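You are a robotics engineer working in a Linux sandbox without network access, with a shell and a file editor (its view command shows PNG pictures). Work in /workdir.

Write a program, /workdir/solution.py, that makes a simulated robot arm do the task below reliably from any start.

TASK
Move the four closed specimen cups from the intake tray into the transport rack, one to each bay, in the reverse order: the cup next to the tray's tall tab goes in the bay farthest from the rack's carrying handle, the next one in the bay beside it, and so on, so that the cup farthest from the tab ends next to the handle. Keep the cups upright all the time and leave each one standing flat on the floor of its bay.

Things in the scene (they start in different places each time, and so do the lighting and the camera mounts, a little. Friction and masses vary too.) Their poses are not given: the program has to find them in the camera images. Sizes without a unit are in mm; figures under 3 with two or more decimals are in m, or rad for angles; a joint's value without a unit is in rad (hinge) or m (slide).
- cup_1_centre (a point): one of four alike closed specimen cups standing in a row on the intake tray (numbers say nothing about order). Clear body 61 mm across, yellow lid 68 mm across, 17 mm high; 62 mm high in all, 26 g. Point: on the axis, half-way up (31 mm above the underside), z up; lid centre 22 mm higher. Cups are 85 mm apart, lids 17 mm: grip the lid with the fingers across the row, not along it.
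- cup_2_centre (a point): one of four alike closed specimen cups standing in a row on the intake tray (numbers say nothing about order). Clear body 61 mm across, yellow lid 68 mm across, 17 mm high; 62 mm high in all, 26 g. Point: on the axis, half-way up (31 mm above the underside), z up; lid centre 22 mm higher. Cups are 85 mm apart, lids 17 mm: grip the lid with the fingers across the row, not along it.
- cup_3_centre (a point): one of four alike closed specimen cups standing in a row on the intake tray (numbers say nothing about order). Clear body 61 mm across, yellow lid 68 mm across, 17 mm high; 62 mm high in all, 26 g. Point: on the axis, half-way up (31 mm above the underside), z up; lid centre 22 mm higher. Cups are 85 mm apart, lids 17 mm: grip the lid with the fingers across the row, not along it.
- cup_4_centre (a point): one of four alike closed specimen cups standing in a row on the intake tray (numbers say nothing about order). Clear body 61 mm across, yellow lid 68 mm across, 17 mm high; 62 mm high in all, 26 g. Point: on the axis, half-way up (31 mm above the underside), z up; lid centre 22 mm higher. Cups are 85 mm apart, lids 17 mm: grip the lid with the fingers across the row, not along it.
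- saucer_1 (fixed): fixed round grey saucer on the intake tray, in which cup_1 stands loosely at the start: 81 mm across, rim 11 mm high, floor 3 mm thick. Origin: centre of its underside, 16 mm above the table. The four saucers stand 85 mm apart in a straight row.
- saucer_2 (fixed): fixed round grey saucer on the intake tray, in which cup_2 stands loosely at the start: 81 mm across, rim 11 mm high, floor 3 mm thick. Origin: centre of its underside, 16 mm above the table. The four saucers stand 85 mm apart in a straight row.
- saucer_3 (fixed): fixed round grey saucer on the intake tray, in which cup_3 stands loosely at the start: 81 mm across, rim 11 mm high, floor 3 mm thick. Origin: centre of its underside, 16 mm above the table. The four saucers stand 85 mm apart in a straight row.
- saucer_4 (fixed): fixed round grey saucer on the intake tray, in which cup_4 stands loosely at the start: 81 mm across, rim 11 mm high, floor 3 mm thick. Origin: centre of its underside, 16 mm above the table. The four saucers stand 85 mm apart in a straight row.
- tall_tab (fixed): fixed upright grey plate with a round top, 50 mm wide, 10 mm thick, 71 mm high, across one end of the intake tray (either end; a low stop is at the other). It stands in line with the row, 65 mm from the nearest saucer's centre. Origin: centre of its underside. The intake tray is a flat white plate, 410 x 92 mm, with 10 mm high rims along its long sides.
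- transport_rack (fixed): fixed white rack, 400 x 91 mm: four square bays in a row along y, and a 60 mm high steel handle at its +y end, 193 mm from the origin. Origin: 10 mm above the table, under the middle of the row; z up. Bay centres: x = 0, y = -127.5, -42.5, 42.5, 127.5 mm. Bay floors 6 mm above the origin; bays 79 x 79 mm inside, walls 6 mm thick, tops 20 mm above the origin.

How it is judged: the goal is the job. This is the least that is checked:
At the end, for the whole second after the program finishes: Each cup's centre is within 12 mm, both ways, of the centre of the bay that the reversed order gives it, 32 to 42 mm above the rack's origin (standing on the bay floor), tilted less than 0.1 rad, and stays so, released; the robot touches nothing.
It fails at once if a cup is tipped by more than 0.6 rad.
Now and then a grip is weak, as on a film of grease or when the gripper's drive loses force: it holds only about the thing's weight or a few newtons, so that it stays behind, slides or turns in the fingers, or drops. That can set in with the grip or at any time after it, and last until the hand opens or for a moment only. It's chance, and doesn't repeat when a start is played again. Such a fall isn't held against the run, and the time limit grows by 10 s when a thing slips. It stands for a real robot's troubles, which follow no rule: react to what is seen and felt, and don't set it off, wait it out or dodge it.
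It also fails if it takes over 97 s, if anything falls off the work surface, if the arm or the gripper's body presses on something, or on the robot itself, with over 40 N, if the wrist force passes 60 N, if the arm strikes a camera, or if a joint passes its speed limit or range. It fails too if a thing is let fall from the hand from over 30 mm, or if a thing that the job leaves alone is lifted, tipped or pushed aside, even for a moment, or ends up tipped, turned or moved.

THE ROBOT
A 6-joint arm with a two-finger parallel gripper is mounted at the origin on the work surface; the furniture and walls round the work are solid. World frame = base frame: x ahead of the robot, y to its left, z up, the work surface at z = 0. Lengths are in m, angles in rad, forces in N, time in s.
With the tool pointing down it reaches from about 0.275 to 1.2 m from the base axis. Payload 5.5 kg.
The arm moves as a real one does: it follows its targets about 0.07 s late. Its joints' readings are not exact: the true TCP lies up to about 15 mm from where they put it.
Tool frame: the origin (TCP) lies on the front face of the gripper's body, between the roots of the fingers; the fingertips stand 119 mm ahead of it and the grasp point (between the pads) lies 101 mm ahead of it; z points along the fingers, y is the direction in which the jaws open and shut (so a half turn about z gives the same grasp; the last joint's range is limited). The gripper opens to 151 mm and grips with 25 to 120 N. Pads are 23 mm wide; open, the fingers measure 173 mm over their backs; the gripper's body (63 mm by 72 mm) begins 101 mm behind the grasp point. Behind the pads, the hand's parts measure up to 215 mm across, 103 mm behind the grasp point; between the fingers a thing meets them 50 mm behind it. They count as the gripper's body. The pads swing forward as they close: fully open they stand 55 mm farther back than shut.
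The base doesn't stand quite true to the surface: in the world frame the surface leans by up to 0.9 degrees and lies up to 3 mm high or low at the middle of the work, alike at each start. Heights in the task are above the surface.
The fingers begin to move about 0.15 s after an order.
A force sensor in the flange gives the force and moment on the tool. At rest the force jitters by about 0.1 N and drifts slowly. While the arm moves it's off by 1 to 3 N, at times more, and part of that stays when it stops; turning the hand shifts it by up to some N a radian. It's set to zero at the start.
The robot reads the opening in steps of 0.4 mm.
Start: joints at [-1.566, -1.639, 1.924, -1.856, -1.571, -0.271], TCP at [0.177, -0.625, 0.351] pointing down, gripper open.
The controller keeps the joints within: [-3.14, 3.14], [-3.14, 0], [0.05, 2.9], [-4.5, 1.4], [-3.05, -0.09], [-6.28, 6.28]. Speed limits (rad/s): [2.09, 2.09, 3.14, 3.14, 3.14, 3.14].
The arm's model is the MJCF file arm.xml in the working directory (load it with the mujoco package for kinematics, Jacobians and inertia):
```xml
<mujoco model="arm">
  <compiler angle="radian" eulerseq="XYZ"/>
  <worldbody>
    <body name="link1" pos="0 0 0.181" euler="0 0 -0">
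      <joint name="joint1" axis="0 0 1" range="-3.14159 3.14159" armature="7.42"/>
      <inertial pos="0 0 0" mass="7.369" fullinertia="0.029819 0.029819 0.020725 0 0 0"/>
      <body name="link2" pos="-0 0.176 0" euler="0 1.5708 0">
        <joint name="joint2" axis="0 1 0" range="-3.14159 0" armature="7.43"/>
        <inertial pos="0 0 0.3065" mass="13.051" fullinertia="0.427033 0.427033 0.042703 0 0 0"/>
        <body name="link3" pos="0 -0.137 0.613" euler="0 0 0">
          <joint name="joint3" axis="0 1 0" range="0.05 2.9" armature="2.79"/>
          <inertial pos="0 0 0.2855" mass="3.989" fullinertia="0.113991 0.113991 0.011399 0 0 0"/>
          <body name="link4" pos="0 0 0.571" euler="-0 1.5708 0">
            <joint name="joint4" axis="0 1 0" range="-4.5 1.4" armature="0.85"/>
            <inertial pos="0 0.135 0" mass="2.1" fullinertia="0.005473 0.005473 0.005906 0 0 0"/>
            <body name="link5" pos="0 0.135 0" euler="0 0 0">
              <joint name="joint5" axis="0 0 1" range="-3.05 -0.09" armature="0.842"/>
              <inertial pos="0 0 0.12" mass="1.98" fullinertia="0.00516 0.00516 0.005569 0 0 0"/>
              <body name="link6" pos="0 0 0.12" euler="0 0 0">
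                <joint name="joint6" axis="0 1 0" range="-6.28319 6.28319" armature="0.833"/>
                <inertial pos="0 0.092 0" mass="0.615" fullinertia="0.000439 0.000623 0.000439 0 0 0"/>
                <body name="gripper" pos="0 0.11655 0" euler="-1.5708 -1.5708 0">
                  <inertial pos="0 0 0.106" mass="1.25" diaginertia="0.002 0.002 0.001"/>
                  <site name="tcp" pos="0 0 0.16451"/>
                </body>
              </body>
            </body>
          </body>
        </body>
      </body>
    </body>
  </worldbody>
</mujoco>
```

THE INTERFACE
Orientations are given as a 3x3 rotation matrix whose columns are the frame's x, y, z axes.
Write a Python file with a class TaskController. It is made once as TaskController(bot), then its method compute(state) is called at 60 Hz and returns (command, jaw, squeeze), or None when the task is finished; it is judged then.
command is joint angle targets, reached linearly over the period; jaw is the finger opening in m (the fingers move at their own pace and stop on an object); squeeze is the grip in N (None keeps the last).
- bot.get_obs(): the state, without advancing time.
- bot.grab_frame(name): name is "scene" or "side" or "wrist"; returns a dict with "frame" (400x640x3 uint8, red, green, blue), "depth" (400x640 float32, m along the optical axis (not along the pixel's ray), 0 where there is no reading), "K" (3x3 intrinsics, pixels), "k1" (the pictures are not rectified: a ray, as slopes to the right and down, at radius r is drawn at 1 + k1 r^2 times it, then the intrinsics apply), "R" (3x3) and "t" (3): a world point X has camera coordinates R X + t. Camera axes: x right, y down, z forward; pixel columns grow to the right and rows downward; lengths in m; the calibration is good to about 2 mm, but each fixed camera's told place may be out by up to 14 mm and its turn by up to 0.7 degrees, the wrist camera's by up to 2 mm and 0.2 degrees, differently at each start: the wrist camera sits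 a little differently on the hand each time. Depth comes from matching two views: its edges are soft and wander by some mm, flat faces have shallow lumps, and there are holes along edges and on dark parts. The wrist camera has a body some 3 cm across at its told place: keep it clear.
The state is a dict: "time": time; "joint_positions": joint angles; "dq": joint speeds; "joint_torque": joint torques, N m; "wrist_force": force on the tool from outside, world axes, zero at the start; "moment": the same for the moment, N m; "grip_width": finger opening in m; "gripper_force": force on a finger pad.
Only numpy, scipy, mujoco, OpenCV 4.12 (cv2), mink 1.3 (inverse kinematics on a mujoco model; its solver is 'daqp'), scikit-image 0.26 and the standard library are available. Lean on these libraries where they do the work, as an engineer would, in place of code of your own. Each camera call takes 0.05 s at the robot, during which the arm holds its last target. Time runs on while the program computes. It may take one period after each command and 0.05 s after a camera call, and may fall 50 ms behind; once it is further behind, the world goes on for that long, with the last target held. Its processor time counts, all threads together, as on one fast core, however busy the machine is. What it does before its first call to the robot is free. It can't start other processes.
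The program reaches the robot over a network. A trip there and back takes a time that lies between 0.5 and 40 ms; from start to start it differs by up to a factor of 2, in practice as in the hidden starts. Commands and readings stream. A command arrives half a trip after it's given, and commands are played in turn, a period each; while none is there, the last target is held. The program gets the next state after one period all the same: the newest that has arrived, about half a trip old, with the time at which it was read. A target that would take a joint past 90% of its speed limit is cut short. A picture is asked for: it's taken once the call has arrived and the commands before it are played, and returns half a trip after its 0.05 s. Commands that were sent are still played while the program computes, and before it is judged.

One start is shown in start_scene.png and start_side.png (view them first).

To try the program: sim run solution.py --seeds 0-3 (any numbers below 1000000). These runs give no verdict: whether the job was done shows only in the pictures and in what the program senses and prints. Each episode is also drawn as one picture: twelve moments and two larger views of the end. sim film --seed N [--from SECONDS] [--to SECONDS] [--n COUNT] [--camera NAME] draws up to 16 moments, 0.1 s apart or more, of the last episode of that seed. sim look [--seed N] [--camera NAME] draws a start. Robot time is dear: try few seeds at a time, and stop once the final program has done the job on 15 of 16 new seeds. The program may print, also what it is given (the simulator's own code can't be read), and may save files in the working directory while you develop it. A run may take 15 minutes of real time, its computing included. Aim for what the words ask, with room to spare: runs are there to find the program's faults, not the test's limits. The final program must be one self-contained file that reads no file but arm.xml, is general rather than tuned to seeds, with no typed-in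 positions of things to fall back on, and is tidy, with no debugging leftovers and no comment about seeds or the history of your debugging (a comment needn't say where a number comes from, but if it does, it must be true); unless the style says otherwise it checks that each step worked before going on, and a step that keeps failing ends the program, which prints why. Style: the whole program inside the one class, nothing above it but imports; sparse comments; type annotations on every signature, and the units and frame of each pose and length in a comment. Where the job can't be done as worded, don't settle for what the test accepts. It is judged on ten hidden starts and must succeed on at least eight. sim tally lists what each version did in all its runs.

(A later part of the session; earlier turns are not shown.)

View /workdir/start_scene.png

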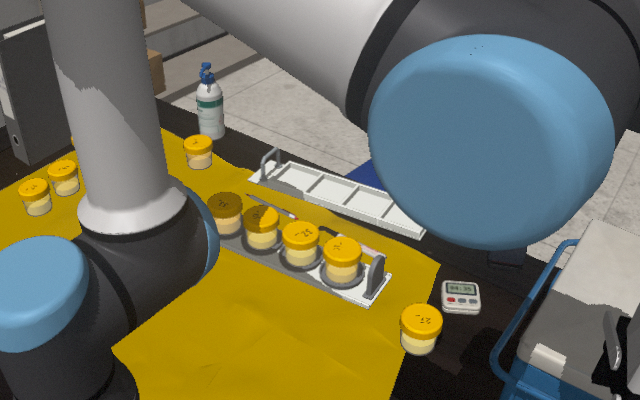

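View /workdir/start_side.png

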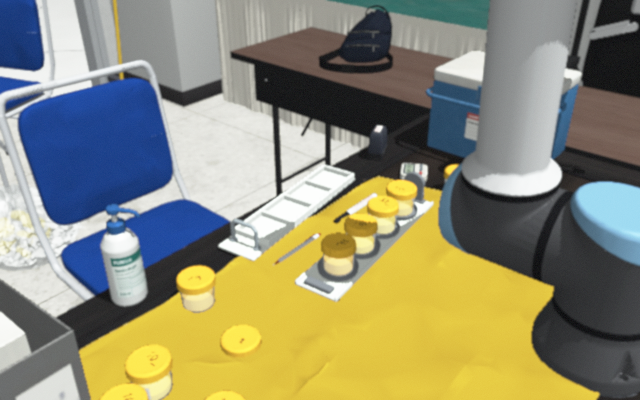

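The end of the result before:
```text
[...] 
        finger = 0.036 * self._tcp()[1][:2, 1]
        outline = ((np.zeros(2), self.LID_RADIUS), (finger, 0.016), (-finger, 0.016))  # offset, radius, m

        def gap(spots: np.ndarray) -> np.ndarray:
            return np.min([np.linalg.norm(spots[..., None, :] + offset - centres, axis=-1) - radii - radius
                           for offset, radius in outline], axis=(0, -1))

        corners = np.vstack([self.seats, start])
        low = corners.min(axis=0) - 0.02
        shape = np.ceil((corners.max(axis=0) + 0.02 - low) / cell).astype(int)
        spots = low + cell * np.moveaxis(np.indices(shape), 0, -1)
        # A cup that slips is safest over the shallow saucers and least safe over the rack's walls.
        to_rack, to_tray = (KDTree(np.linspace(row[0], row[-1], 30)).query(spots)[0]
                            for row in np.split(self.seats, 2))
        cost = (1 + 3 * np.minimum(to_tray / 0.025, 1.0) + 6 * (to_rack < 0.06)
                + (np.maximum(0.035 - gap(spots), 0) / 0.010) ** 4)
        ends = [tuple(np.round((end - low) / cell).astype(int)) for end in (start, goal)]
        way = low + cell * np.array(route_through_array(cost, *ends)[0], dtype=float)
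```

```bash
cd /workdir; sim run solution.py --seeds 100-107
```

```text
seed 100: ran (62.55 s, 0.24 s of it while the program computed)
  peaks (forces smoothed over 0.04 s; joint_speed as a share of its limit): {'wrist_N': 7.67, 'joint_speed': 0.47}
  printed:
    Cup 2 from the tab: the fingers did not close firmly on the lid; trying again.
    Cup 4 from the tab: the fingers did not close firmly on the lid; trying again.
    Done: all four cups stand in their bays.
seed 101: ran (52.69 s, 0.24 s of it while the program computed)
  peaks (forces smoothed over 0.04 s; joint_speed as a share of its limit): {'wrist_N': 13.23, 'joint_speed': 0.47}
  printed:
    Done: all four cups stand in their bays.
seed 102: ran (52.49 s, 0.23 s of it while the program computed)
  peaks (forces smoothed over 0.04 s; joint_speed as a share of its limit): {'wrist_N': 9.31, 'joint_speed': 0.45}
  printed:
    Done: all four cups stand in their bays.
seed 103: ran (54.78 s, 0.28 s of it while the program computed)
  peaks (forces smoothed over 0.04 s; joint_speed as a share of its limit): {'wrist_N': 9.14, 'joint_speed': 0.46}
  printed:
    Done: all four cups stand in their bays.
seed 104: ran (58.58 s, 0.27 s of it while the program computed)
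  peaks (forces smoothed over 0.04 s; joint_speed as a share of its limit): {'wrist_N': 8.35, 'joint_speed': 0.46}
  printed:
    Cup 1 from the tab: the fingers did not close firmly on the lid; trying again.
    Done: all four cups stand in their bays.
seed 105: ran (65.1 s, 0.27 s of it while the program computed)
  peaks (forces smoothed over 0.04 s; joint_speed as a share of its limit): {'wrist_N': 8.62, 'joint_speed': 0.44}
  printed:
    Cup 2 from the tab: the fingers did not close firmly on the lid; trying again.
    Cup 3 from the tab: the fingers did not close firmly on the lid; trying again.
    Cup 3 from the tab: the fingers did not close firmly on the lid; trying again.
    Done: all four cups stand in their bays.
seed 106: ran (52.72 s, 0.4 s of it while the program computed)
  peaks (forces smoothed over 0.04 s; joint_speed as a share of its limit): {'wrist_N': 13.57, 'joint_speed': 0.46}
  printed:
    Done: all four cups stand in their bays.
seed 107: ran (56.27 s, 0.16 s of it while the program computed)
  peaks (forces smoothed over 0.04 s; joint_speed as a share of its limit): {'wrist_N': 8.76, 'joint_speed': 0.45}
  printed:
    Done: all four cups stand in their bays.
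seed 100 drawn, picture: /workdir/pics/film_30_100.png
seed 101 drawn, picture: /workdir/pics/film_30_101.png
seed 102 drawn, picture: /workdir/pics/film_30_102.png
seed 103 drawn, picture: /workdir/pics/film_30_103.png
seed 104 drawn, picture: /workdir/pics/film_30_104.png
seed 105 drawn, picture: /workdir/pics/film_30_105.png
seed 106 drawn, picture: /workdir/pics/film_30_106.png
seed 107 drawn, picture: /workdir/pics/film_30_107.png
8 run
```

```bash
cd /workdir; sim run solution.py --seeds 108-115; python - <<'E'
import cv2,glob,numpy as np
for k,rng in enumerate((range(100,108),range(108,116))):
    t=[]
    for s in rng:
        im=cv2.imread(sorted(glob.glob(f'/workdir/pics/film_*_{s}.png'))[-1])
        a=cv2.resize(im[40:200,40:270],(460,320)); b=cv2.resize(im[490:650,940:1170],(460,320)); cv2.putText(a,str(s),(5,25),0,.8,(0,0,255),2)
        t.append(np.hstack([a,b]))
    cv2.imwrite(f'/workdir/data/m{k}.png',np.vstack([np.hstack(t[i:i+2]) for i in range(0,8,2)]))
E
```

View /workdir/pics/film_30_105.png

```text
seed 108: ran (55.14 s, 0.34 s of it while the program computed)
  peaks (forces smoothed over 0.04 s; joint_speed as a share of its limit): {'wrist_N': 9.08, 'joint_speed': 0.46}
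  printed:
    Done: all four cups stand in their bays.
seed 109: ran (54.54 s, 0.31 s of it while the program computed)
  peaks (forces smoothed over 0.04 s; joint_speed as a share of its limit): {'wrist_N': 11.07, 'joint_speed': 0.46}
  printed:
    Done: all four cups stand in their bays.
seed 110: ran (56.84 s, 0.38 s of it while the program computed)
  peaks (forces smoothed over 0.04 s; joint_speed as a share of its limit): {'wrist_N': 9.16, 'joint_speed': 0.46}
  printed:
    Done: all four cups stand in their bays.
seed 111: ran (56.17 s, 0.34 s of it while the program computed)
  peaks (forces smoothed over 0.04 s; joint_speed as a share of its limit): {'wrist_N': 9.0, 'joint_speed': 0.45}
  printed:
    Cup 1 from the tab: the fingers did not close firmly on the lid; trying again.
    Done: all four cups stand in their bays.
seed 112: ran (54.84 s, 0.32 s of it while the program computed)
  peaks (forces smoothed over 0.04 s; joint_speed as a share of its limit): {'wrist_N': 8.67, 'joint_speed': 0.45}
  printed:
    Done: all four cups stand in their bays.
seed 113: ran (57.0 s, 0.44 s of it while the program computed)
  peaks (forces smoothed over 0.04 s; joint_speed as a share of its limit): {'wrist_N': 8.89, 'joint_speed': 0.46}
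  printed:
    Cup 2 from the tab: the fingers did not close firmly on the lid; trying again.
    Done: all four cups stand in their bays.
seed 114: ran (56.98 s, 0.38 s of it while the program computed)
  peaks (forces smoothed over 0.04 s; joint_speed as a share of its limit): {'wrist_N': 13.1, 'joint_speed': 0.47}
  printed:
    Cup 1 from the tab: the fingers did not close firmly on the lid; trying again.
    Done: all four cups stand in their bays.
seed 115: ran (52.65 s, 0.4 s of it while the program computed)
  peaks (forces smoothed over 0.04 s; joint_speed as a share of its limit): {'wrist_N': 12.54, 'joint_speed': 0.46}
  printed:
    Done: all four cups stand in their bays.
seed 108 drawn, picture: /workdir/pics/film_38_108.png
seed 109 drawn, picture: /workdir/pics/film_38_109.png
seed 110 drawn, picture: /workdir/pics/film_38_110.png
seed 111 drawn, picture: /workdir/pics/film_38_111.png
seed 112 drawn, picture: /workdir/pics/film_38_112.png
seed 113 drawn, picture: /workdir/pics/film_38_113.png
seed 114 drawn, picture: /workdir/pics/film_38_114.png
seed 115 drawn, picture: /workdir/pics/film_38_115.png
8 run
```

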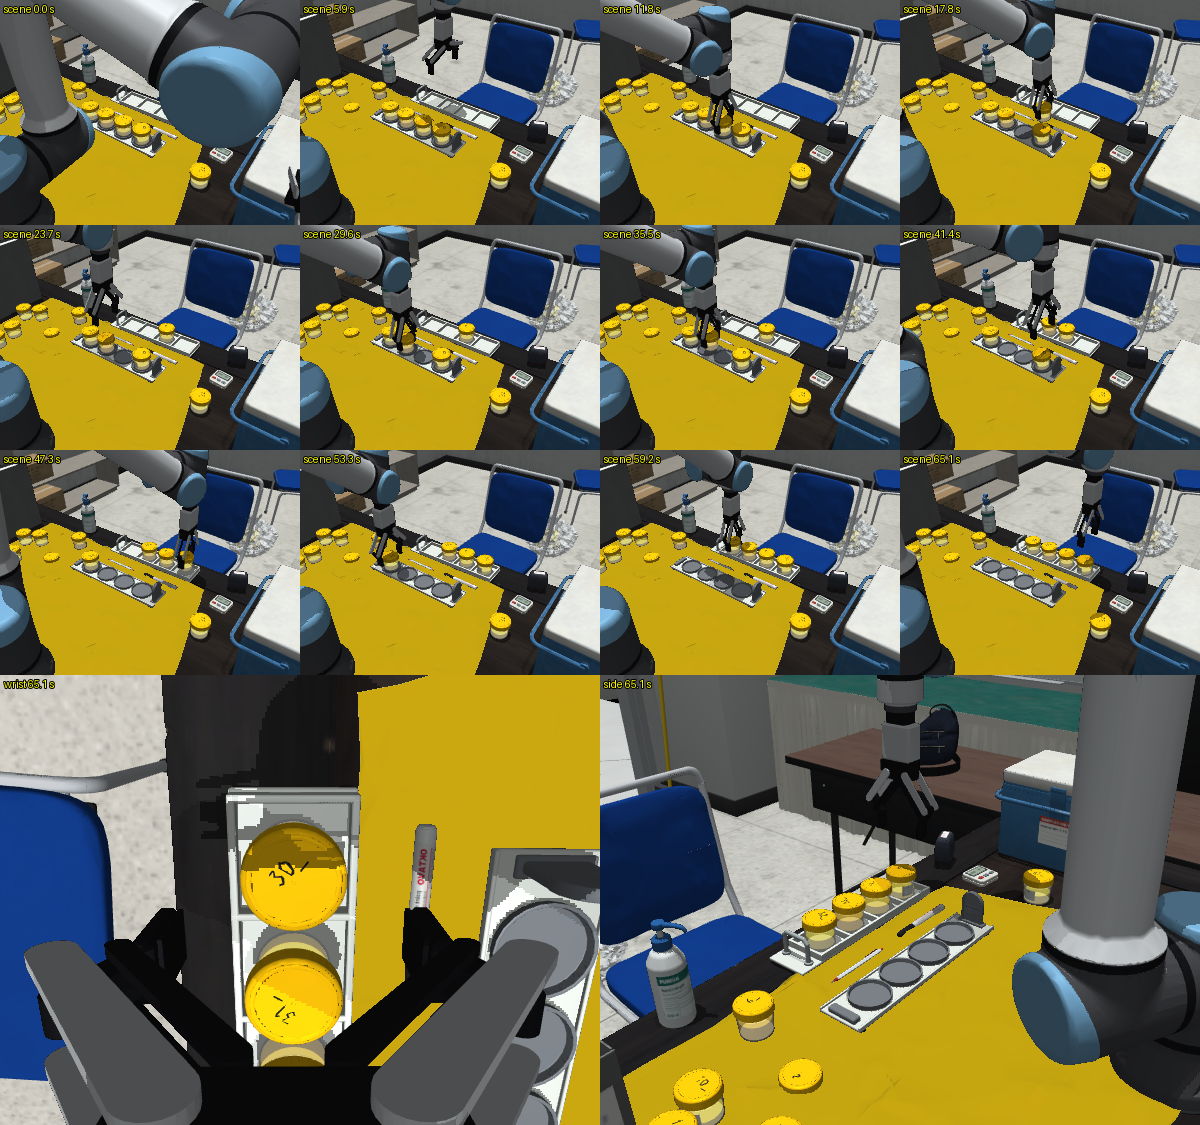

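```bash
cd /workdir; python - <<'E'
import cv2,glob,numpy as np
for k,rng in enumerate((range(100,108),range(108,116))):
    t=[]
    for s in rng:
        im=cv2.imread(sorted(glob.glob(f'/workdir/pics/film_*_{s}.png'))[-1])
        def fr(i): r,c=divmod(i,4); return cv2.resize(im[r*225+55:r*225+185,c*300+50:c*300+230],(324,234),interpolation=cv2.INTER_CUBIC)
        e=cv2.resize(im[825:1050,720:1065],(359,234)); a=fr(1); cv2.putText(a,str(s),(5,225),0,.8,(0,0,255),2)
        t.append(np.hstack([a,fr(4),fr(7),fr(8),fr(9),e]))
    cv2.imwrite(f'/workdir/data/m{k}.png',np.vstack(t))
E
sim tally
```

View /workdir/data/m0.png

View /workdir/data/m1.png

```text
version 1, dev/p0.py: 1 runs, on seeds 0; peak wrist force 0 N, highest fall 0 mm, largest shift of a thing to be left alone 0 mm
version 2, dev/p1.py: 3 runs, on seeds 0-2; peak wrist force 2 N, highest fall 0 mm, largest shift of a thing to be left alone 0 mm
version 3, dev/logged.py: 2 runs, on seeds 0-1; peak wrist force 11 N, highest fall 0 mm, largest shift of a thing to be left alone 0 mm
version 4, dev/logged.py: 8 runs, on seeds 2-9; peak wrist force 12 N, highest fall 0 mm, largest shift of a thing to be left alone 0 mm
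version 5, dev/logged.py: 3 runs, on seeds 10-12; peak wrist force 9 N, highest fall 18 mm, largest shift of a thing to be left alone 53 mm
version 6, dev/logged.py: 3 runs, on seeds 10-12; peak wrist force 17 N, highest fall 14 mm, largest shift of a thing to be left alone 50 mm
version 7, dev/logged.py: 2 runs, on seeds 7-8; peak wrist force 10 N, highest fall 15 mm, largest shift of a thing to be left alone 2 mm
version 8, solution.py as it stands: 16 runs, on seeds 100-115; peak wrist force 14 N, highest fall 0 mm, largest shift of a thing to be left alone 0 mm
```

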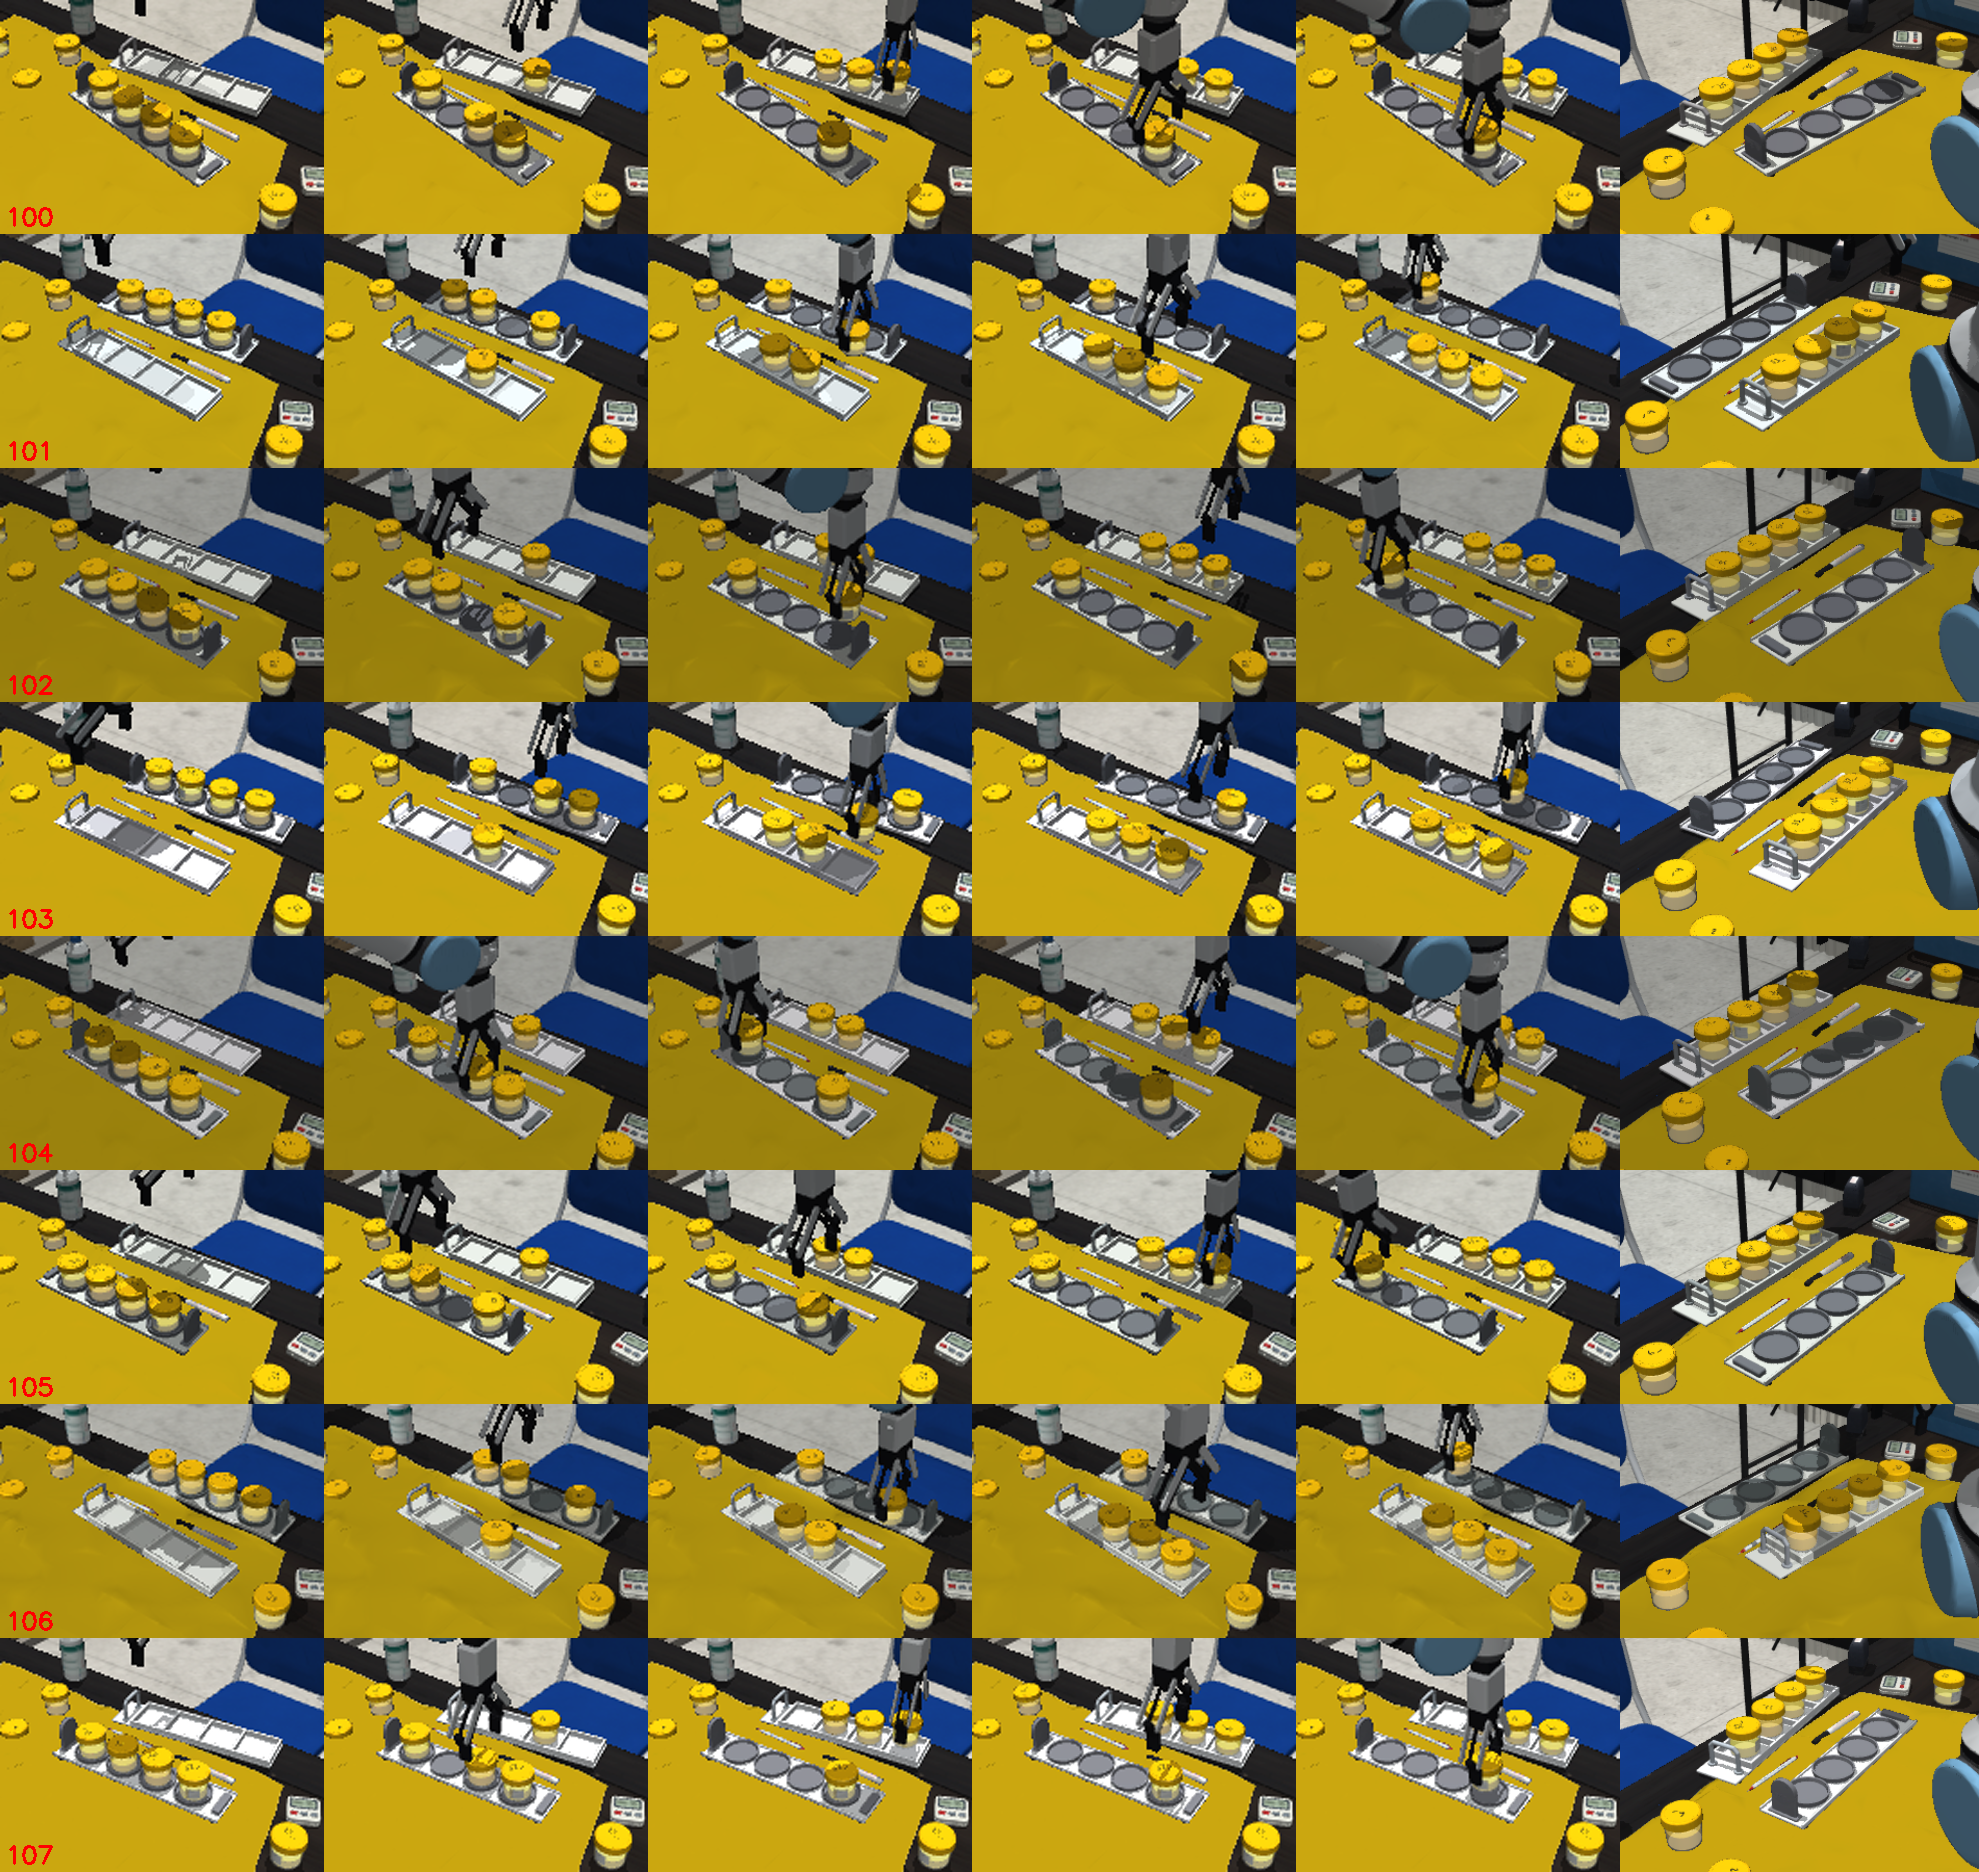

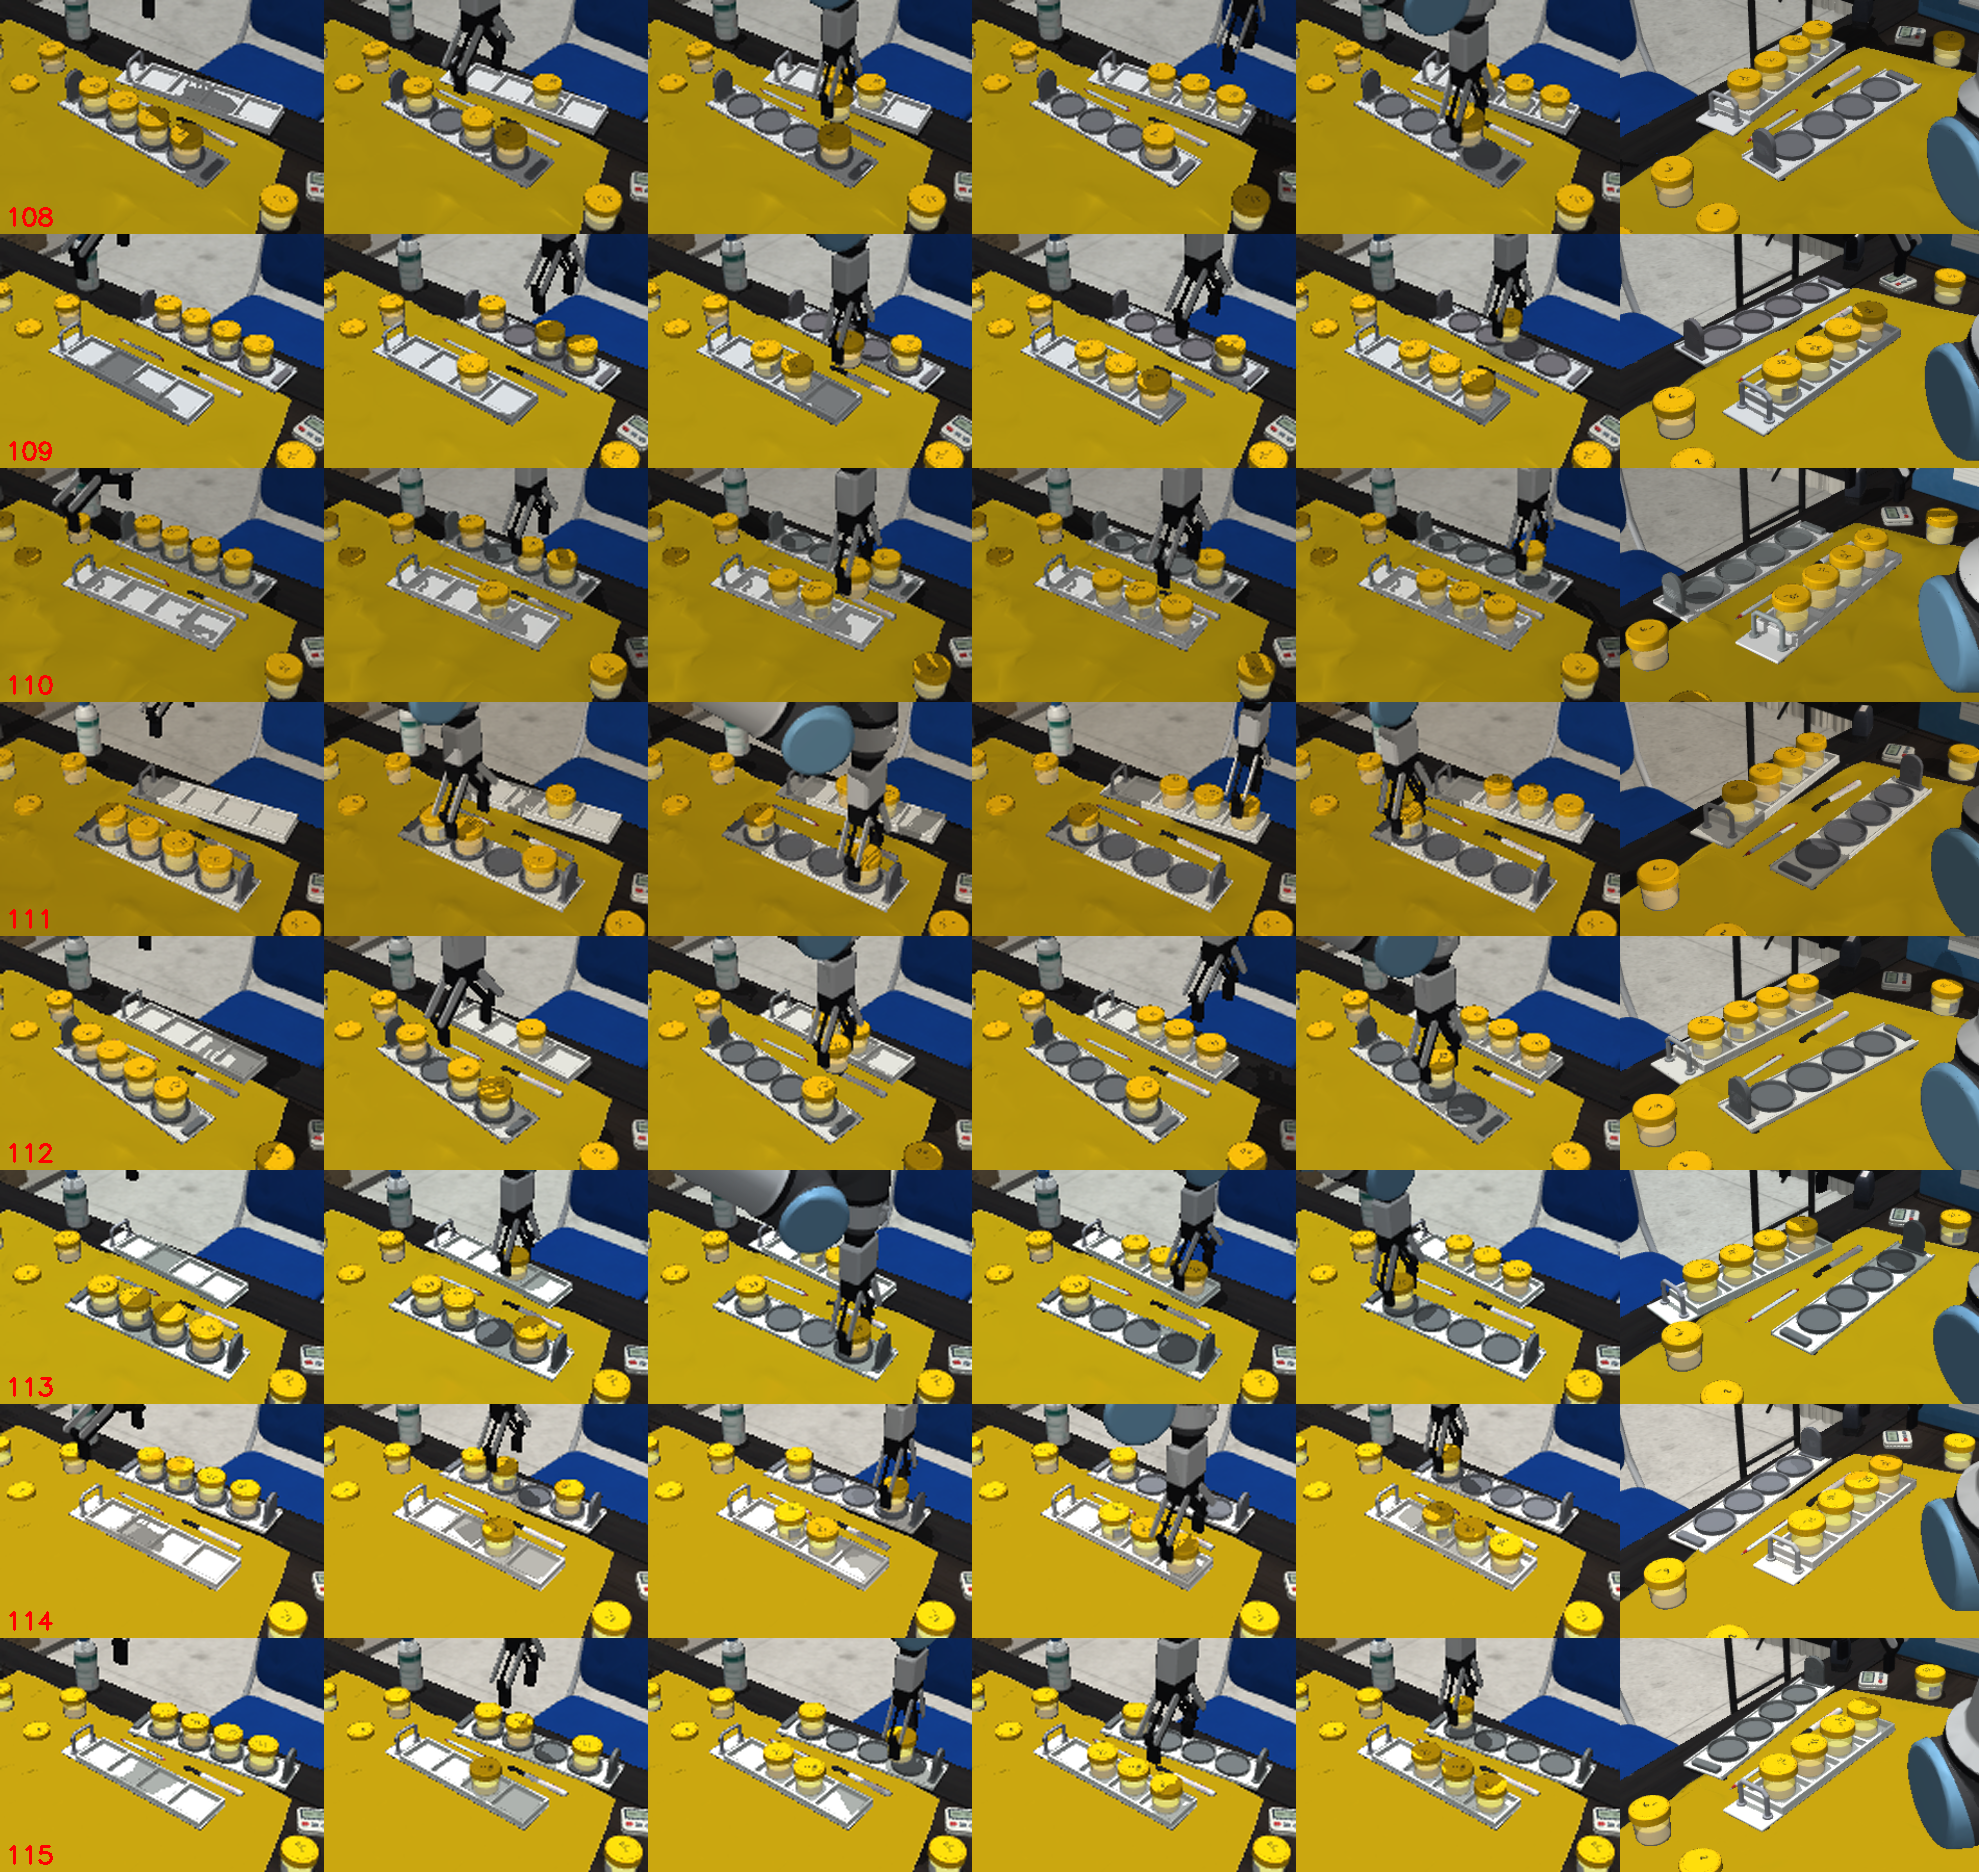

